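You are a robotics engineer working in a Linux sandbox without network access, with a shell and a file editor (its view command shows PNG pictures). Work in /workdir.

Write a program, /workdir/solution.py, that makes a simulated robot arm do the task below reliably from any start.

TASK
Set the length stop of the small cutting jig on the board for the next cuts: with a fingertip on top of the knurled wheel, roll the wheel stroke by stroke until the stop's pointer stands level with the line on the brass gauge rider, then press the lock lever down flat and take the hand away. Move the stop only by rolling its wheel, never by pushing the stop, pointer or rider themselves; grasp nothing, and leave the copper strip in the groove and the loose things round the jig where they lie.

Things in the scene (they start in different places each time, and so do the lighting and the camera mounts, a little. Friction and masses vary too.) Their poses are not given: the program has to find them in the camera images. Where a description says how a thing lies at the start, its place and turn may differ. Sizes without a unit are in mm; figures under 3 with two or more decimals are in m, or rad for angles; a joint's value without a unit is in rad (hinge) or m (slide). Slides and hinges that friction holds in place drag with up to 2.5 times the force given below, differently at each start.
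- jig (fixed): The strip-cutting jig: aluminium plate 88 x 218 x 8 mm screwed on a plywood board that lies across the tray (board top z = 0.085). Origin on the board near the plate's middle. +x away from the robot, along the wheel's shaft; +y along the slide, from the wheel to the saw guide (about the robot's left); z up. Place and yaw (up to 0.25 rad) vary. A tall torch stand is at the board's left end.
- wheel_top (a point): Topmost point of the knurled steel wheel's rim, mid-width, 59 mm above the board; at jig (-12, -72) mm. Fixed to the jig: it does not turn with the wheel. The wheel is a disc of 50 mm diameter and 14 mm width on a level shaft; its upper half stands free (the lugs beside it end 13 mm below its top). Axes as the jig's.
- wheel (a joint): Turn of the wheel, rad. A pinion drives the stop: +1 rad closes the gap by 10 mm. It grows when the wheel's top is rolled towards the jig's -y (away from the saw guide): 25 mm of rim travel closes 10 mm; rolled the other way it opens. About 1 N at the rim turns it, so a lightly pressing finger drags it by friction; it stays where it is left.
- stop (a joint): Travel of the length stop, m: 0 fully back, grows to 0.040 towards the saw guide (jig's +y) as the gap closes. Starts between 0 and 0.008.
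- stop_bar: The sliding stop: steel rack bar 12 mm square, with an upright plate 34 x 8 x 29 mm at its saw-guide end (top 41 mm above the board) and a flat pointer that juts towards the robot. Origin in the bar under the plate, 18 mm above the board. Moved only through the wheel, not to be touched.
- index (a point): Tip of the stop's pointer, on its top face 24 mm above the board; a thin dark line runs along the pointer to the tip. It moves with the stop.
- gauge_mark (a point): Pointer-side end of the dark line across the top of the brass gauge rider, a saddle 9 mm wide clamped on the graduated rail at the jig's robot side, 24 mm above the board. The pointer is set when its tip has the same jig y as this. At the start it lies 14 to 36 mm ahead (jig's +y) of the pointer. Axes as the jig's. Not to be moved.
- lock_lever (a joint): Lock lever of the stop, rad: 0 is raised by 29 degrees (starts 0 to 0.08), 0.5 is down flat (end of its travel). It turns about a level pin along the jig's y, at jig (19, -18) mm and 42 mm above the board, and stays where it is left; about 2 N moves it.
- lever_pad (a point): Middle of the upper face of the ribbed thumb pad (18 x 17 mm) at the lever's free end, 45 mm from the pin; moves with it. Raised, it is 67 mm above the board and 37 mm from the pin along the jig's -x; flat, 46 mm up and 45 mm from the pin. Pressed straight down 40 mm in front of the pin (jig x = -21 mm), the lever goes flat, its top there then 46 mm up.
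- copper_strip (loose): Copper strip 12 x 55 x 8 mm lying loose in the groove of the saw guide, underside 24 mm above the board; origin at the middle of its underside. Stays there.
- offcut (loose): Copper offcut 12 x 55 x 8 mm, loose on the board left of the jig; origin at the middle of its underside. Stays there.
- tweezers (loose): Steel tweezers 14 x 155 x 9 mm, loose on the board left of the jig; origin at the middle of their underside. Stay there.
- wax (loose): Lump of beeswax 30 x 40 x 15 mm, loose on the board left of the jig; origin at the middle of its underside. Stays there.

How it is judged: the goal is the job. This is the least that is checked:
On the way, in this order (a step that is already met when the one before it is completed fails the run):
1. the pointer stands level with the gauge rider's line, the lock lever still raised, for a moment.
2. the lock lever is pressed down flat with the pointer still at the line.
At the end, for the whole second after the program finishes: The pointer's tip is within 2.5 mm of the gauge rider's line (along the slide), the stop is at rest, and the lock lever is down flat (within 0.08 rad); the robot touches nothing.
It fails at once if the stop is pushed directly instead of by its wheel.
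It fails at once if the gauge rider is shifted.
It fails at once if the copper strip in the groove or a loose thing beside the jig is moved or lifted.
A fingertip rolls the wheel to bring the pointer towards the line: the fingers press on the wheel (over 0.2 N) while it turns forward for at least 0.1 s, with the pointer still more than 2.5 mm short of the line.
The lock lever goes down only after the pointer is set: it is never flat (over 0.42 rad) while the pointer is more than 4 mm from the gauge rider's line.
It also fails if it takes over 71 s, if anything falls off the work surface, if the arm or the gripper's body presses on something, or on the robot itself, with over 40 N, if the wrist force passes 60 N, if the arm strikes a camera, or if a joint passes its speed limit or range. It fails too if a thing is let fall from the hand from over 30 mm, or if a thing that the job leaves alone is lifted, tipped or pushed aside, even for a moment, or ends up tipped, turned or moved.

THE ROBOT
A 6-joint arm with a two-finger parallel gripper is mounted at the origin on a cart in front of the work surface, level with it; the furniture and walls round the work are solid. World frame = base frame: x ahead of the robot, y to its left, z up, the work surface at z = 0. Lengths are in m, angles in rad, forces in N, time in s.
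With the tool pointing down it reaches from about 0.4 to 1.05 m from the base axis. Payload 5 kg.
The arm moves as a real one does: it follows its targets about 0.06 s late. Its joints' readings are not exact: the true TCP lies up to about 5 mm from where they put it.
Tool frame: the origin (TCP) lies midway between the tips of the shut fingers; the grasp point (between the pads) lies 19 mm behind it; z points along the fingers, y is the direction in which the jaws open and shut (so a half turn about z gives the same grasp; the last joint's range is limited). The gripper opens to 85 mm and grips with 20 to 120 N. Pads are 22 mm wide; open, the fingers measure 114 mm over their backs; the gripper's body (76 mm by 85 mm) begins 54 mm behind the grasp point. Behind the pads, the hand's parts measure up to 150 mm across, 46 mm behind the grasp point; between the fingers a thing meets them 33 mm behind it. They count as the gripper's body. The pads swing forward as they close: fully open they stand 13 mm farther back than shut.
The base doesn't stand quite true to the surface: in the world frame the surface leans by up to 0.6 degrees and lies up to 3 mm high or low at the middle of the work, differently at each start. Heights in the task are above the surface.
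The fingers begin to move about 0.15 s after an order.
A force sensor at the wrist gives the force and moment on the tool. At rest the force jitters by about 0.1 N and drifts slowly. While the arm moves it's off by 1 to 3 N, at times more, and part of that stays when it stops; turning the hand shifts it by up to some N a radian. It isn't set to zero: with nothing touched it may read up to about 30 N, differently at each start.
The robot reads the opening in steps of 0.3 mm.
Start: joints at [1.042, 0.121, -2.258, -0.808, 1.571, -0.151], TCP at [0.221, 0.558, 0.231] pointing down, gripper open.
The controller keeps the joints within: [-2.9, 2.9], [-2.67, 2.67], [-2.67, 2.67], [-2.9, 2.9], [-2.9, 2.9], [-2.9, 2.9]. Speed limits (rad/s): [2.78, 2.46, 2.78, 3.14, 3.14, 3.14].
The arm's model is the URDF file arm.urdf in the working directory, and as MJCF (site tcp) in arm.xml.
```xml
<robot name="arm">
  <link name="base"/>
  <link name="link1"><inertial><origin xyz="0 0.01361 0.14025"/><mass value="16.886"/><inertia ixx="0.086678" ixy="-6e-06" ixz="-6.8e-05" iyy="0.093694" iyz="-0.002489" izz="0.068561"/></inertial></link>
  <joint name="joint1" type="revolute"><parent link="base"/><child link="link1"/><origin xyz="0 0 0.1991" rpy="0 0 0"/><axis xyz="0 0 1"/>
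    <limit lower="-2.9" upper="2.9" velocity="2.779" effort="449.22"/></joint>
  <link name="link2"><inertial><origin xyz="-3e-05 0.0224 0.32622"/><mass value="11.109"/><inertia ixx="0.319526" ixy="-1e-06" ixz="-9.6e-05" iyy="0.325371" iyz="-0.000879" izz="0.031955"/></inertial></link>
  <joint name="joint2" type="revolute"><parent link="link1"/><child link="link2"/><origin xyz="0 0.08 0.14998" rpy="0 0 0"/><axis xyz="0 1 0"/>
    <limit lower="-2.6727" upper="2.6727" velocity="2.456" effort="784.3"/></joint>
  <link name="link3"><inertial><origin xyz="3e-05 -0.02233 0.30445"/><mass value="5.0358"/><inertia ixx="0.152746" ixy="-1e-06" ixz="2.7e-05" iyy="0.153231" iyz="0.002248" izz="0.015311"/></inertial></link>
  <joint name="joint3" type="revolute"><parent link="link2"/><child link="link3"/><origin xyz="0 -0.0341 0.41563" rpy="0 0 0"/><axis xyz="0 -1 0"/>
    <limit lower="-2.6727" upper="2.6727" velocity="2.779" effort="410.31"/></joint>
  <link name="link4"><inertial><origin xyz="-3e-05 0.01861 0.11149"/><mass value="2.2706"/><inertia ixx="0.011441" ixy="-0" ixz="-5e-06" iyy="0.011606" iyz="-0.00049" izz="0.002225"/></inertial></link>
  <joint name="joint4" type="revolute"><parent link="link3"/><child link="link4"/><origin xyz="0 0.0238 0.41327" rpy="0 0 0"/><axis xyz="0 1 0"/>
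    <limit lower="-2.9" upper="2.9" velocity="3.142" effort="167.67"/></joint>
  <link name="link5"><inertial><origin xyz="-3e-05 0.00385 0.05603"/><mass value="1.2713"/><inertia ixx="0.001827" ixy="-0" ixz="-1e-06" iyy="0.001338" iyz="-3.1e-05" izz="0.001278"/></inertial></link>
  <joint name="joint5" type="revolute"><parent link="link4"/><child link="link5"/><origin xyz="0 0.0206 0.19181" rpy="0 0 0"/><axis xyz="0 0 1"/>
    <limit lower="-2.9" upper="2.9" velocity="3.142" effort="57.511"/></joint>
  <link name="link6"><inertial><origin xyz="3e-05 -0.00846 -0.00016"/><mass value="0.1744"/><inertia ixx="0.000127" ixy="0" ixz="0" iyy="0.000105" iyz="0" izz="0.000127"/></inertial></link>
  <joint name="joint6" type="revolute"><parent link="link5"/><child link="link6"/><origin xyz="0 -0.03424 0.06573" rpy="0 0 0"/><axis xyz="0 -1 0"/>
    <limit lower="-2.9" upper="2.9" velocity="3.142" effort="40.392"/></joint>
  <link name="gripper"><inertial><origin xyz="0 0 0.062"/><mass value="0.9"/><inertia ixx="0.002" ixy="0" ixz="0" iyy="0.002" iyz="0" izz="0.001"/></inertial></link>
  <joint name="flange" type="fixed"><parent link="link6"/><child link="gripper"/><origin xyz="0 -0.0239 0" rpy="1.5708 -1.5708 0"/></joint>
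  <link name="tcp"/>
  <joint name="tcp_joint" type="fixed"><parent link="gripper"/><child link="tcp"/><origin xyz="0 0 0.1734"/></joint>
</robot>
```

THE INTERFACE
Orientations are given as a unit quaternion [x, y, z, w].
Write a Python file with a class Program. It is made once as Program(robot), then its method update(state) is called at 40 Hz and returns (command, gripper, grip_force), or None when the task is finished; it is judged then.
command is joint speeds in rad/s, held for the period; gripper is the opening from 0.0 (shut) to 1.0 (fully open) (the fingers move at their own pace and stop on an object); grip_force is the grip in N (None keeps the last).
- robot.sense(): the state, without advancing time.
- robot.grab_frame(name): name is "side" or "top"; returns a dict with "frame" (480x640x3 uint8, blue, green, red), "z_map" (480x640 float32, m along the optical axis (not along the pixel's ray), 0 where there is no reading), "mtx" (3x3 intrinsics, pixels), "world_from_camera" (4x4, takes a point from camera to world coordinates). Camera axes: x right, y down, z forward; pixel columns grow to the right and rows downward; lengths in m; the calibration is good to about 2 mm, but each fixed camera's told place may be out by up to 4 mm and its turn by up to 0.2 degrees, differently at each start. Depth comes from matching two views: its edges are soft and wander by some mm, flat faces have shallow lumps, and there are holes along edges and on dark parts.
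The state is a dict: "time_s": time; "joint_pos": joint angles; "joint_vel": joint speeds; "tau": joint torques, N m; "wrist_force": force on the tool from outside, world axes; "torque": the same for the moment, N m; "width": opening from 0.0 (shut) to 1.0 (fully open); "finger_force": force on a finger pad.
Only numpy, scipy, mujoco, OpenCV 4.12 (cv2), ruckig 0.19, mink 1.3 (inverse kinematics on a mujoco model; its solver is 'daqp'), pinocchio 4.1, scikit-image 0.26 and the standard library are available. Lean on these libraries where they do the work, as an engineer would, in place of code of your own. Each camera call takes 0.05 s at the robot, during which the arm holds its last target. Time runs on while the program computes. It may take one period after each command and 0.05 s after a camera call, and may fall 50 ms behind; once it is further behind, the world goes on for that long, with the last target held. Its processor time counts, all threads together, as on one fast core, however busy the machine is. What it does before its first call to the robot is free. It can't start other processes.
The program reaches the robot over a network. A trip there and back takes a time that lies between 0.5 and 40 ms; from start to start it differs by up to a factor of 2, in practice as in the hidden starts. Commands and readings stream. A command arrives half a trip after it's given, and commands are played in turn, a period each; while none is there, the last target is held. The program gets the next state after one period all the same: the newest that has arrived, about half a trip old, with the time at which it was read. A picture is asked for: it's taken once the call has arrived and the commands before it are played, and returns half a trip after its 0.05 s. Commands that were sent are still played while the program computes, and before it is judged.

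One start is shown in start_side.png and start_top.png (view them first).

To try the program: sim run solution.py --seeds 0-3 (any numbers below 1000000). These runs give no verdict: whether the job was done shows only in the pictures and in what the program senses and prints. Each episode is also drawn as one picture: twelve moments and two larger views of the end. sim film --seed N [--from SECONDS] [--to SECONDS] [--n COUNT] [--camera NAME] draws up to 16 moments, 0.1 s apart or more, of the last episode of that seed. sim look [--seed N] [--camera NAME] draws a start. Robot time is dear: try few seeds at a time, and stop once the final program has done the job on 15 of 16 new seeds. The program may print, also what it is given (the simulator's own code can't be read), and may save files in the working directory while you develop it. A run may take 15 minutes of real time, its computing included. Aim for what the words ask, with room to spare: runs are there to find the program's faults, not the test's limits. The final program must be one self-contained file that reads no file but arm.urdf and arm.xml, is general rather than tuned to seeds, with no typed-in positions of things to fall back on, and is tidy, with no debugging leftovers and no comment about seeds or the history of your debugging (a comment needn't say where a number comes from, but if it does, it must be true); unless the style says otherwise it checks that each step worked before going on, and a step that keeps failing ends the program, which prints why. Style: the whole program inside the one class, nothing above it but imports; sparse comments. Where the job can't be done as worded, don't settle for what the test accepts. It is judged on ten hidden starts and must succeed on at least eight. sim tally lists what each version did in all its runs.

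View /workdir/start_side.png

View /workdir/start_top.png

```bash
cd /workdir; ls -la; cat arm.xml; sim --help; sim run --help; nproc
```

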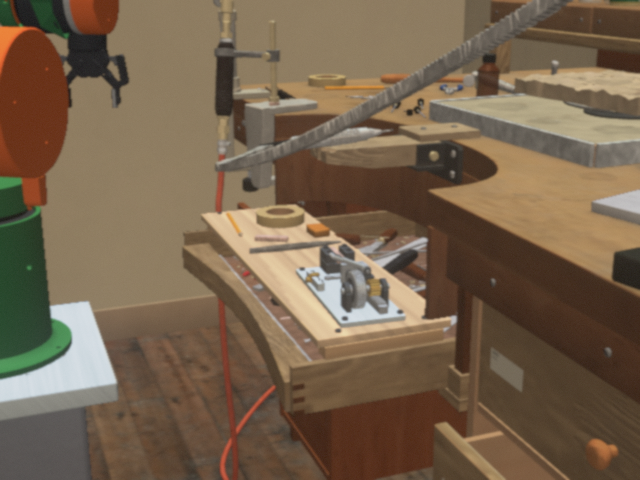

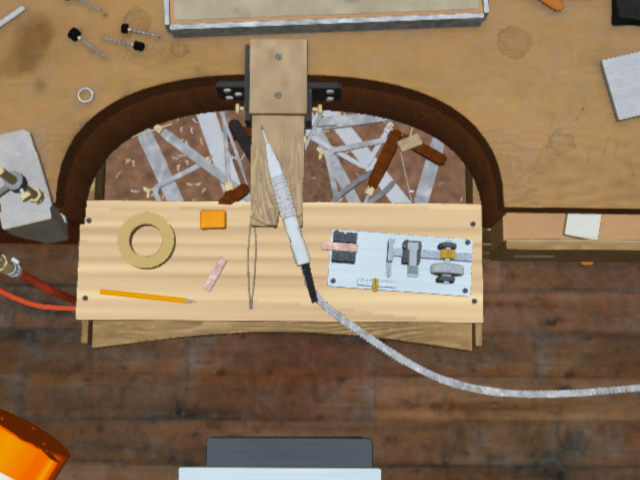

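```text
total 864
drwxr-xr-x  3 agent agent   4096 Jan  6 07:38 .
drwxr-xr-x 23 root  root    4096 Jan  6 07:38 ..
-rw-r--r--  1 agent agent   3063 Jan  1  1970 arm.urdf
-rw-r--r--  1 agent agent   2095 Jan  1  1970 arm.xml
drwxr-xr-x  2 agent agent   4096 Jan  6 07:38 pics
-rw-r--r--  1 agent agent 410830 Jan  1  1970 start_side.png
-rw-r--r--  1 agent agent 447255 Jan  1  1970 start_top.png
<mujoco model="arm">
  <compiler angle="radian" eulerseq="XYZ"/>
  <worldbody>
    <body name="link1" pos="0 0 0.1991" euler="0 0 0">
      <joint name="joint1" axis="0 0 1" range="-2.9 2.9" armature="20.9"/>
      <inertial pos="0 0.01361 0.14025" mass="16.886" fullinertia="0.086678 0.093694 0.068561 -6e-06 -6.8e-05 -0.002489"/>
      <body name="link2" pos="0 0.08 0.14998" euler="0 0 0">
        <joint name="joint2" axis="0 1 0" range="-2.6727 2.6727" armature="64"/>
        <inertial pos="-3e-05 0.0224 0.32622" mass="11.109" fullinertia="0.319526 0.325371 0.031955 -1e-06 -9.6e-05 -0.000879"/>
        <body name="link3" pos="0 -0.0341 0.41563" euler="0 0 0">
          <joint name="joint3" axis="0 -1 0" range="-2.6727 2.6727" armature="19.4"/>
          <inertial pos="3e-05 -0.02233 0.30445" mass="5.0358" fullinertia="0.152746 0.153231 0.015311 -1e-06 2.7e-05 0.002248"/>
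          <body name="link4" pos="0 0.0238 0.41327" euler="0 0 0">
            <joint name="joint4" axis="0 1 0" range="-2.9 2.9" armature="2.44"/>
            <inertial pos="-3e-05 0.01861 0.11149" mass="2.2706" fullinertia="0.011441 0.011606 0.002225 -0 -5e-06 -0.00049"/>
            <body name="link5" pos="0 0.0206 0.19181" euler="0 0 0">
              <joint name="joint5" axis="0 0 1" range="-2.9 2.9" armature="0.493"/>
              <inertial pos="-3e-05 0.00385 0.05603" mass="1.2713" fullinertia="0.001827 0.001338 0.001278 -0 -1e-06 -3.1e-05"/>
              <body name="link6" pos="0 -0.03424 0.06573" euler="0 0 0">
                <joint name="joint6" axis="0 -1 0" range="-2.9 2.9" armature="0.334"/>
                <inertial pos="3e-05 -0.00846 -0.00016" mass="0.1744" fullinertia="0.000127 0.000105 0.000127 0 0 0"/>
                <body name="gripper" pos="0 -0.0239 0" euler="1.5708 -1.5708 0">
                  <inertial pos="0 0 0.062" mass="0.9" diaginertia="0.002 0.002 0.001"/>
                  <site name="tcp" pos="0 0 0.1734"/>
                </body>
              </body>
            </body>
          </body>
        </body>
      </body>
    </body>
  </worldbody>
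</mujoco>usage: sim [-h] {run,look,film,tally} ...

positional arguments:
  {run,look,film,tally}

options:
  -h, --help            show this help message and exit
usage: sim run [-h] [--seeds SEEDS] [--film] program

positional arguments:
  program

options:
  -h, --help     show this help message and exit
  --seeds SEEDS
  --film
4
```

```bash
cd /workdir; mkdir -p data; cat > grab.py <<'E'
import numpy as np, pickle, time
class Program:
    def __init__(s, robot):
        s.r=robot
    def update(s, st):
        d={'st':st}
        for n in ('top','side'):
            d[n]=[s.r.grab_frame(n) for _ in range(4)]
        k=int(abs(d['top'][0]['world_from_camera'][:3,3].sum())*1e7)%100000
        import os
        i=len(os.listdir('data'))
        pickle.dump(d,open(f'data/g{i}_{k}.pkl','wb'))
        print(i,k,st, d['top'][0]['mtx'],d['top'][0]['world_from_camera'],d['side'][0]['mtx'],d['side'][0]['world_from_camera'])
        return None
E
time sim run grab.py --seeds 0-3; sim look --help; sim film --help; ls data pics
```

```text
seed 0: ran (1.71 s)
  peaks (forces smoothed over 0.04 s; joint_speed as a share of its limit): {'wrist_N': 0.03, 'joint_speed': 0.0}
  printed:
    0 75017 {'time_s': 0.0, 'joint_pos': array([ 1.04189909,  0.12127551, -2.25809884, -0.80825674,  1.57080021,
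           -0.15110333]), 'joint_vel': array([ 0.00098306, -0.00052782, -0.00195998, -0.00198837, -0.00195738,
            0.00013666]), 'tau': array([-1.03744760e-02, -4.07065747e+01,  3.96181936e+01, -9.97921444e+00,
           -9.18801454e-03,  1.46897009e-02]), 'wrist_force': array([  4.33479849,   8.12446422, -13.59527125]), 'torque': array([ 0.19474331, -0.2517162 , -0.08754314]), 'finger_force': 0.0, 'width': 1.0014754098360654} [[919.31025756   0.         327.38763497]
     [  0.         919.31025756 247.06011059]
     [  0.           0.           1.        ]] [[ 0.00405682 -0.99028405  0.13900016  0.29682304]
     [-0.9999862  -0.00355344  0.00386936 -0.05833646]
     [-0.00333784 -0.13901394 -0.9902848   1.45901522]
     [ 0.          0.          0.          1.        ]] [[892.83597997   0.         327.76009104]
     [  0.         892.83597997 234.48186854]
     [  0.           0.           1.        ]] [[ 0.93577035 -0.11305768  0.33399372  0.02645841]
     [-0.35184463 -0.23700853  0.90555636 -1.26694501]
     [-0.02322074 -0.96490669 -0.26156429  0.50353929]
     [ 0.          0.          0.          1.        ]]
seed 1: ran (1.71 s)
  peaks (forces smoothed over 0.04 s; joint_speed as a share of its limit): {'wrist_N': 0.04, 'joint_speed': 0.0}
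  printed:
    3 45635 {'time_s': 0.0, 'joint_pos': array([ 1.04190413,  0.12127194, -2.2586763 , -0.80825247,  1.57080099,
           -0.15109919]), 'joint_vel': array([-2.45034968e-04,  4.15197077e-04, -2.44198566e-03, -5.63462993e-05,
            2.04590869e-03,  1.85587304e-03]), 'tau': array([-3.39574001e-01, -5.23479808e+01,  3.20097585e+01, -9.99043526e+00,
            2.73388290e-02,  3.41759730e-02]), 'wrist_force': array([ 1.15267322, -7.89289017, -3.50970698]), 'torque': array([-0.07842899,  0.03549858, -0.0940527 ]), 'finger_force': 0.0, 'width': 1.0014754098360654} [[919.31025756   0.         327.38763497]
     [  0.         919.31025756 247.06011059]
     [  0.           0.           1.        ]] [[-0.0192181  -0.99414257  0.10635419  0.31085948]
     [-0.99979434  0.01841968 -0.00848449 -0.06086516]
     [ 0.00647578 -0.10649537 -0.99429211  1.45456921]
     [ 0.          0.          0.          1.        ]] [[892.83597997   0.         327.76009104]
     [  0.         892.83597997 234.48186854]
     [  0.           0.           1.        ]] [[ 0.94025885 -0.1183056   0.31924454  0.0483107 ]
     [-0.34000805 -0.27797244  0.89840183 -1.25863242]
     [-0.01754479 -0.95327599 -0.3015909   0.53444146]
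     [ 0.          0.          0.          1.        ]]
seed 2: ran (1.71 s)
  peaks (forces smoothed over 0.04 s; joint_speed as a share of its limit): {'wrist_N': 0.03, 'joint_speed': 0.0}
  printed:
    2 12499 {'time_s': 0.0, 'joint_pos': array([ 1.04190179,  0.12127579, -2.25810374, -0.80800426,  1.57079884,
           -0.15109809]), 'joint_vel': array([-0.00059404, -0.0009303 ,  0.00123719,  0.00049971,  0.00100674,
           -0.0016401 ]), 'tau': array([ 6.88165046e-02, -5.31288582e+01,  3.95696634e+01, -8.38254482e+00,
           -4.79847085e-03, -2.63656065e-02]), 'wrist_force': array([ -0.3259525 ,  -2.88632786, -11.70637501]), 'torque': array([ 0.10623372,  0.15750187, -0.04071111]), 'finger_force': 0.0, 'width': 1.0014754098360654} [[919.31025756   0.         327.38763497]
     [  0.         919.31025756 247.06011059]
     [  0.           0.           1.        ]] [[-0.028882   -0.99027535  0.13609026  0.28073526]
     [-0.99949546  0.03041063  0.0091665  -0.0784948 ]
     [-0.01321595 -0.13575685 -0.99065403  1.47900946]
     [ 0.          0.          0.          1.        ]] [[892.83597997   0.         327.76009104]
     [  0.         892.83597997 234.48186854]
     [  0.           0.           1.        ]] [[ 0.94056298 -0.10521842  0.32290922  0.04750901]
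     [-0.33908167 -0.23745818  0.91029513 -1.26881773]
     [-0.01910238 -0.9656825  -0.25902201  0.51548076]
     [ 0.          0.          0.          1.        ]]
seed 3: ran (1.71 s)
  peaks (forces smoothed over 0.04 s; joint_speed as a share of its limit): {'wrist_N': 0.05, 'joint_speed': 0.0}
  printed:
    1 23447 {'time_s': 0.0, 'joint_pos': array([ 1.04189667,  0.12127572, -2.25809597, -0.80800458,  1.57080194,
           -0.1511001 ]), 'joint_vel': array([-0.00088947,  0.00105967,  0.00034143,  0.00122772, -0.00065392,
           -0.00108252]), 'tau': array([ 4.18577784e-01, -5.32229994e+01,  3.95090629e+01, -8.34078208e+00,
            2.15981826e-02, -5.19067107e-03]), 'wrist_force': array([3.87966736, 0.08965396, 0.56789575]), 'torque': array([-0.00079952, -0.05115542, -0.02193771]), 'finger_force': 0.0, 'width': 1.0014754098360654} [[919.31025756   0.         327.38763497]
     [  0.         919.31025756 247.06011059]
     [  0.           0.           1.        ]] [[-0.01243898 -0.99118929  0.13186759  0.28419597]
     [-0.99988829  0.01342291  0.00657521 -0.07302193]
     [-0.00828733 -0.13177107 -0.99124553  1.47117072]
     [ 0.          0.          0.          1.        ]] [[892.83597997   0.         327.76009104]
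     [  0.         892.83597997 234.48186854]
     [  0.           0.           1.        ]] [[ 0.93956863 -0.06169515  0.33675583  0.02091194]
     [-0.34043539 -0.27253049  0.89990604 -1.27004355]
     [ 0.03625639 -0.96016709 -0.27706431  0.51123805]
     [ 0.          0.          0.          1.        ]]
4 run
usage: sim look [-h] [--seed SEED] [--camera CAMERA]

options:
  -h, --help       show this help message and exit
  --seed SEED
  --camera CAMERA
usage: sim film [-h] [--seed SEED] [--from START] [--to STOP] [--n N]
                [--camera CAMERA]

options:
  -h, --help       show this help message and exit
  --seed SEED
  --from START
  --to STOP
  --n N
  --camera CAMERA
data:
g0_75017.pkl
g1_23447.pkl
g2_12499.pkl
g3_45635.pkl

pics:

real	0m9.572s
user	0m0.028s
sys	0m0.004s
```

```bash
cd /workdir; cat > v.py <<'E'
import pickle,glob,cv2,numpy as np
rows=[];rs=[]
for f in sorted(glob.glob('data/g*')):
    d=pickle.load(open(f,'rb'))
    def cloud(fr,z):
        v,u=np.mgrid[:480,:640];K=fr['mtx'];T=fr['world_from_camera']
        P=np.stack([(u-K[0,2])/K[0,0]*z,(v-K[1,2])/K[1,1]*z,z],-1)
        return P@T[:3,:3].T+T[:3,3]
    fr=d['top'][0]
    im=np.mean([x['frame'] for x in d['top']],0).astype(np.uint8)
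    print(np.std([x['frame'].astype(float) for x in d['top']],0).mean(), np.median(np.std([x['z_map'] for x in d['top']],0)[230:300,330:470]))
    P=cloud(fr,fr['z_map'])
    h=np.clip((P[...,2]-.07)/.09*255,0,255).astype(np.uint8);h=cv2.applyColorMap(h,cv2.COLORMAP_JET);h[fr['z_map']==0]=0
    s=(slice(180,340),slice(290,510))
    rows.append(np.hstack([cv2.resize(a[s],None,fx=4,fy=4,interpolation=cv2.INTER_CUBIC) for a in (im,h)]))
    im=np.mean([x['frame'] for x in d['side']],0).astype(np.uint8)
    rs.append(cv2.resize(im[200:360,260:460],None,fx=4,fy=4,interpolation=cv2.INTER_CUBIC))
cv2.imwrite('a.png',np.vstack(rows[:2]));cv2.imwrite('b.png',np.vstack(rows[2:]));cv2.imwrite('c.png',np.vstack([np.hstack(rs[:2]),np.hstack(rs[2:])]))
E
python3 v.py
```

View /workdir/a.png

View /workdir/b.png

View /workdir/c.png

```text
1.1188166659552048 0.0025872416
1.119312750979911 0.0025977218
1.1190236599021948 0.0025544153
1.1486349140611951 0.002492139
```

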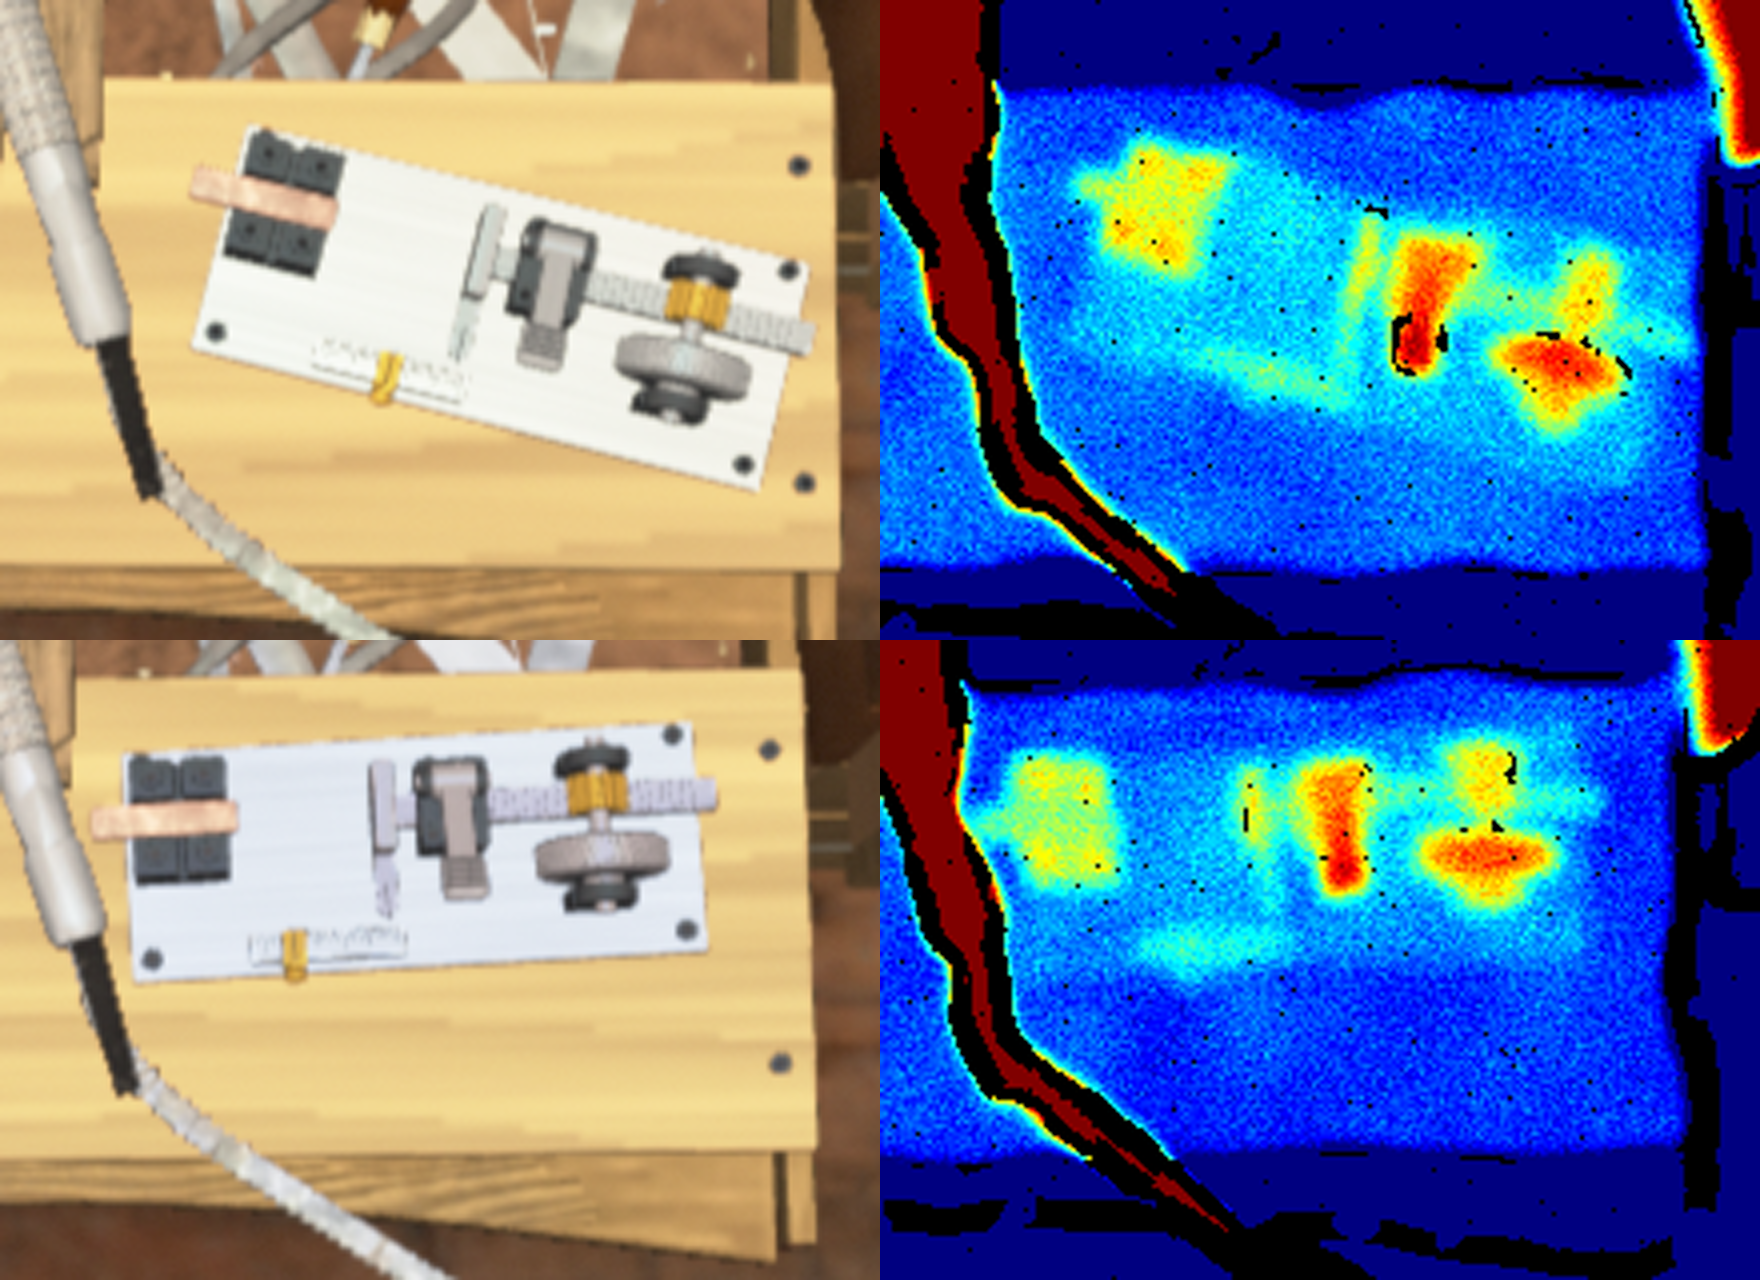

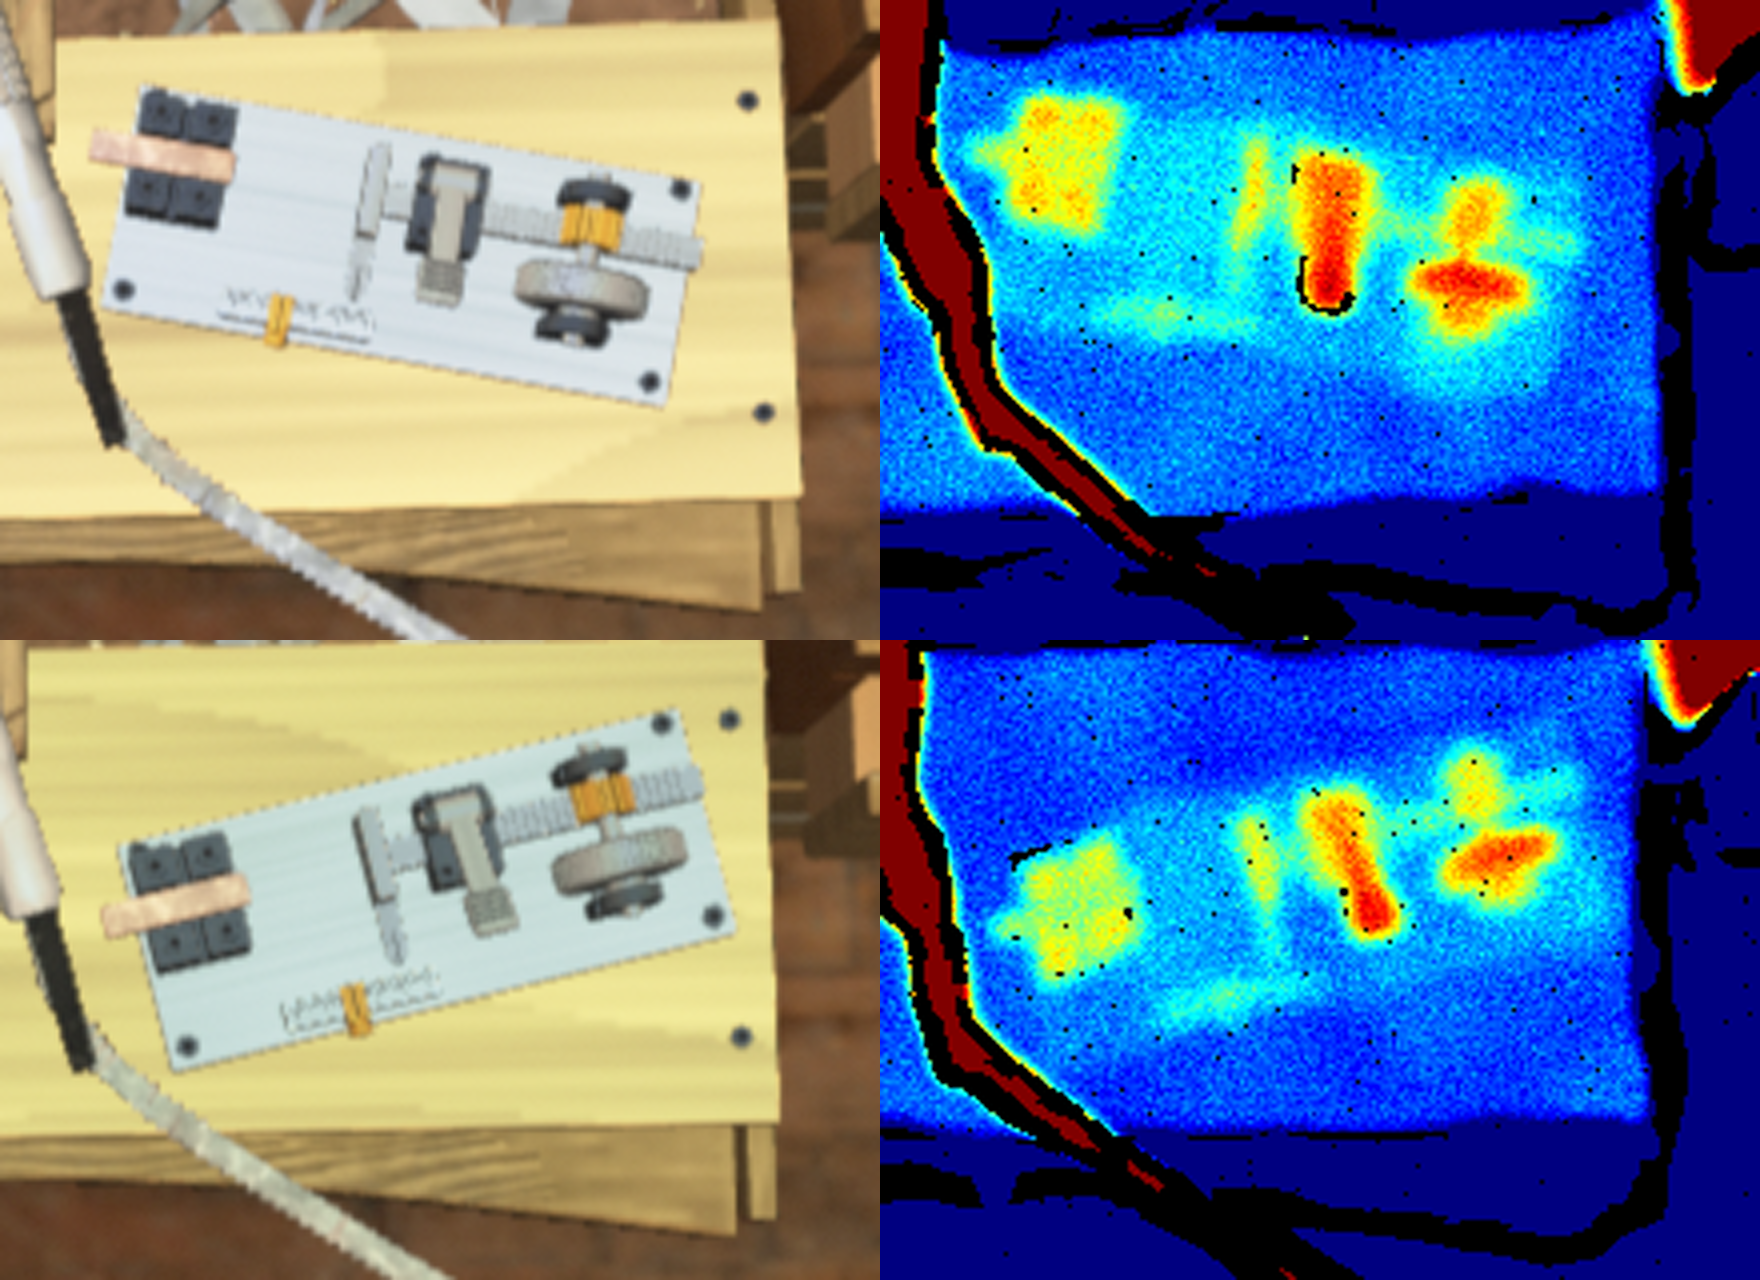

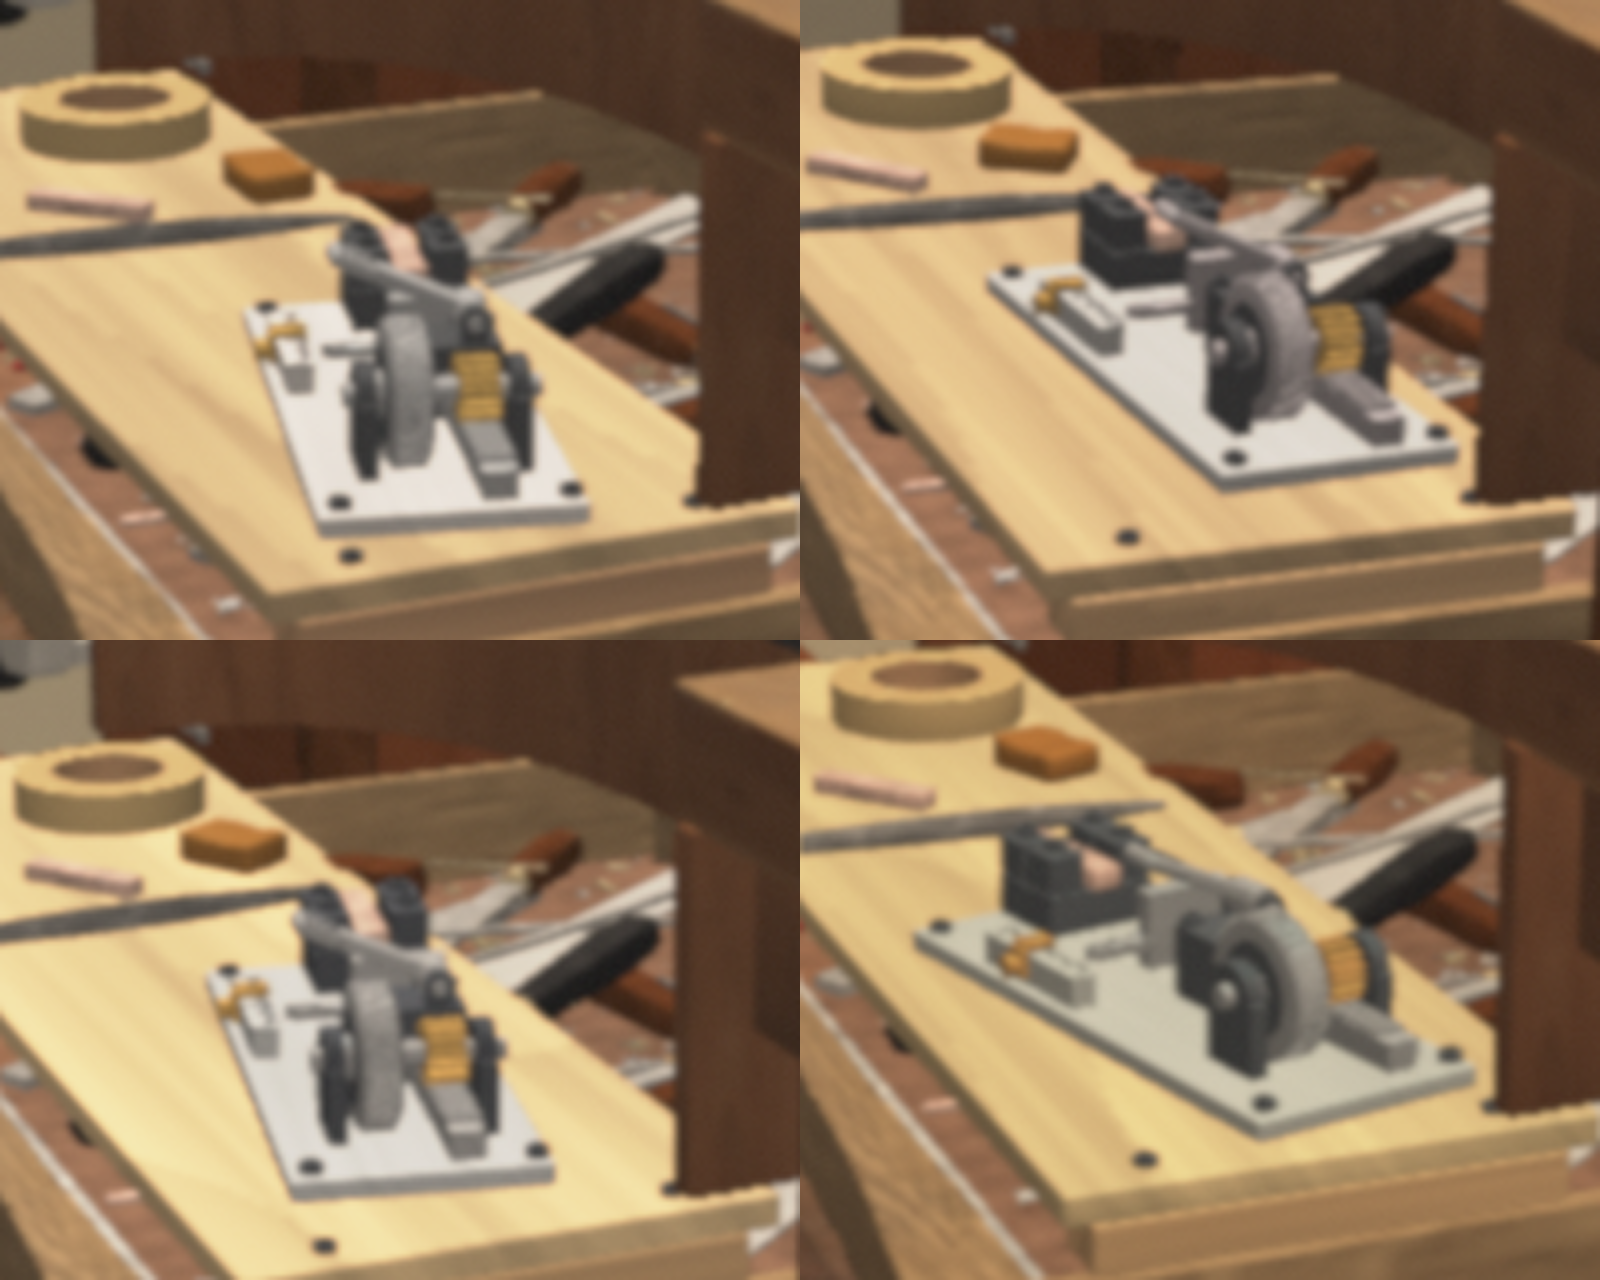

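```bash
cd /workdir; python3 -c "import matplotlib; print(matplotlib.__version__)"; cat > v2.py <<'E'
import pickle,glob,cv2,numpy as np
def cloud(fr,z):
    v,u=np.mgrid[:480,:640];K=fr['mtx'];T=fr['world_from_camera']
    P=np.stack([(u-K[0,2])/K[0,0]*z,(v-K[1,2])/K[1,1]*z,z],-1)
    return P@T[:3,:3].T+T[:3,3]
d=pickle.load(open(sorted(glob.glob('data/g*'))[0],'rb'))
Ps=[];Cs=[]
for n in('top','side'):
    fr=d[n][0];z=fr['z_map'];P=cloud(fr,z)[z>0];Ps.append(P);Cs.append(fr['frame'][z>0])
P=np.vstack(Ps);C=np.vstack(Cs)
m=(P[:,2]>-.05)&(P[:,0]<1.1)&(P[:,0]>-.1)&(abs(P[:,1])<.8);P=P[m];C=C[m]
def view(a,b,ar,br,order,col):
    S=800;W=int((ar[1]-ar[0])*S);H=int((br[1]-br[0])*S);im=np.full((H,W,3),255,np.uint8)
    for t in np.arange(-1,1.3,.1):
        u=int((t-ar[0])*S);v=int((br[1]-t)*S)
        cv2.line(im,(u,0),(u,H),(200,200,200));cv2.line(im,(0,v),(W,v),(200,200,200))
    o=np.argsort(order);u=((a-ar[0])*S).astype(int)[o];v=((br[1]-b)*S).astype(int)[o];k=(u>=0)&(u<W-1)&(v>=0)&(v<H-1)
    for du in(0,1):
      for dv in(0,1): im[v[k]+dv,u[k]+du]=col[o][k]
    for t in np.arange(-1,1.3,.1):
        u=int((t-ar[0])*S);v=int((br[1]-t)*S)
        cv2.putText(im,'%.1f'%t,(u,12),0,.45,(0,0,255));cv2.putText(im,'%.1f'%t,(0,v),0,.45,(0,0,255))
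    return im
hc=cv2.applyColorMap(np.clip(P[:,2]/.7*255,0,255).astype(np.uint8)[:,None],cv2.COLORMAP_JET)[:,0]
A=view(-P[:,1],P[:,0],(-.8,.8),(-.1,1.1),P[:,2],hc)
B=view(-P[:,1],P[:,2],(-.8,.8),(-.05,.8),-P[:,0],C)
cv2.imwrite('a.png',np.vstack([A,B]))
cv2.imwrite('b.png',view(P[:,0],P[:,2],(-.1,1.1),(-.05,.8),-P[:,1],C))
E
python3 v2.py; ls pics; sim look --seed 0 --camera foo
```

View /workdir/a.png

View /workdir/b.png

```text
Traceback (most recent call last):
  File "<string>", line 1, in <module>
    import matplotlib; print(matplotlib.__version__)
    ^^^^^^^^^^^^^^^^^
ModuleNotFoundError: No module named 'matplotlib'
refused: cameras: side, top
```

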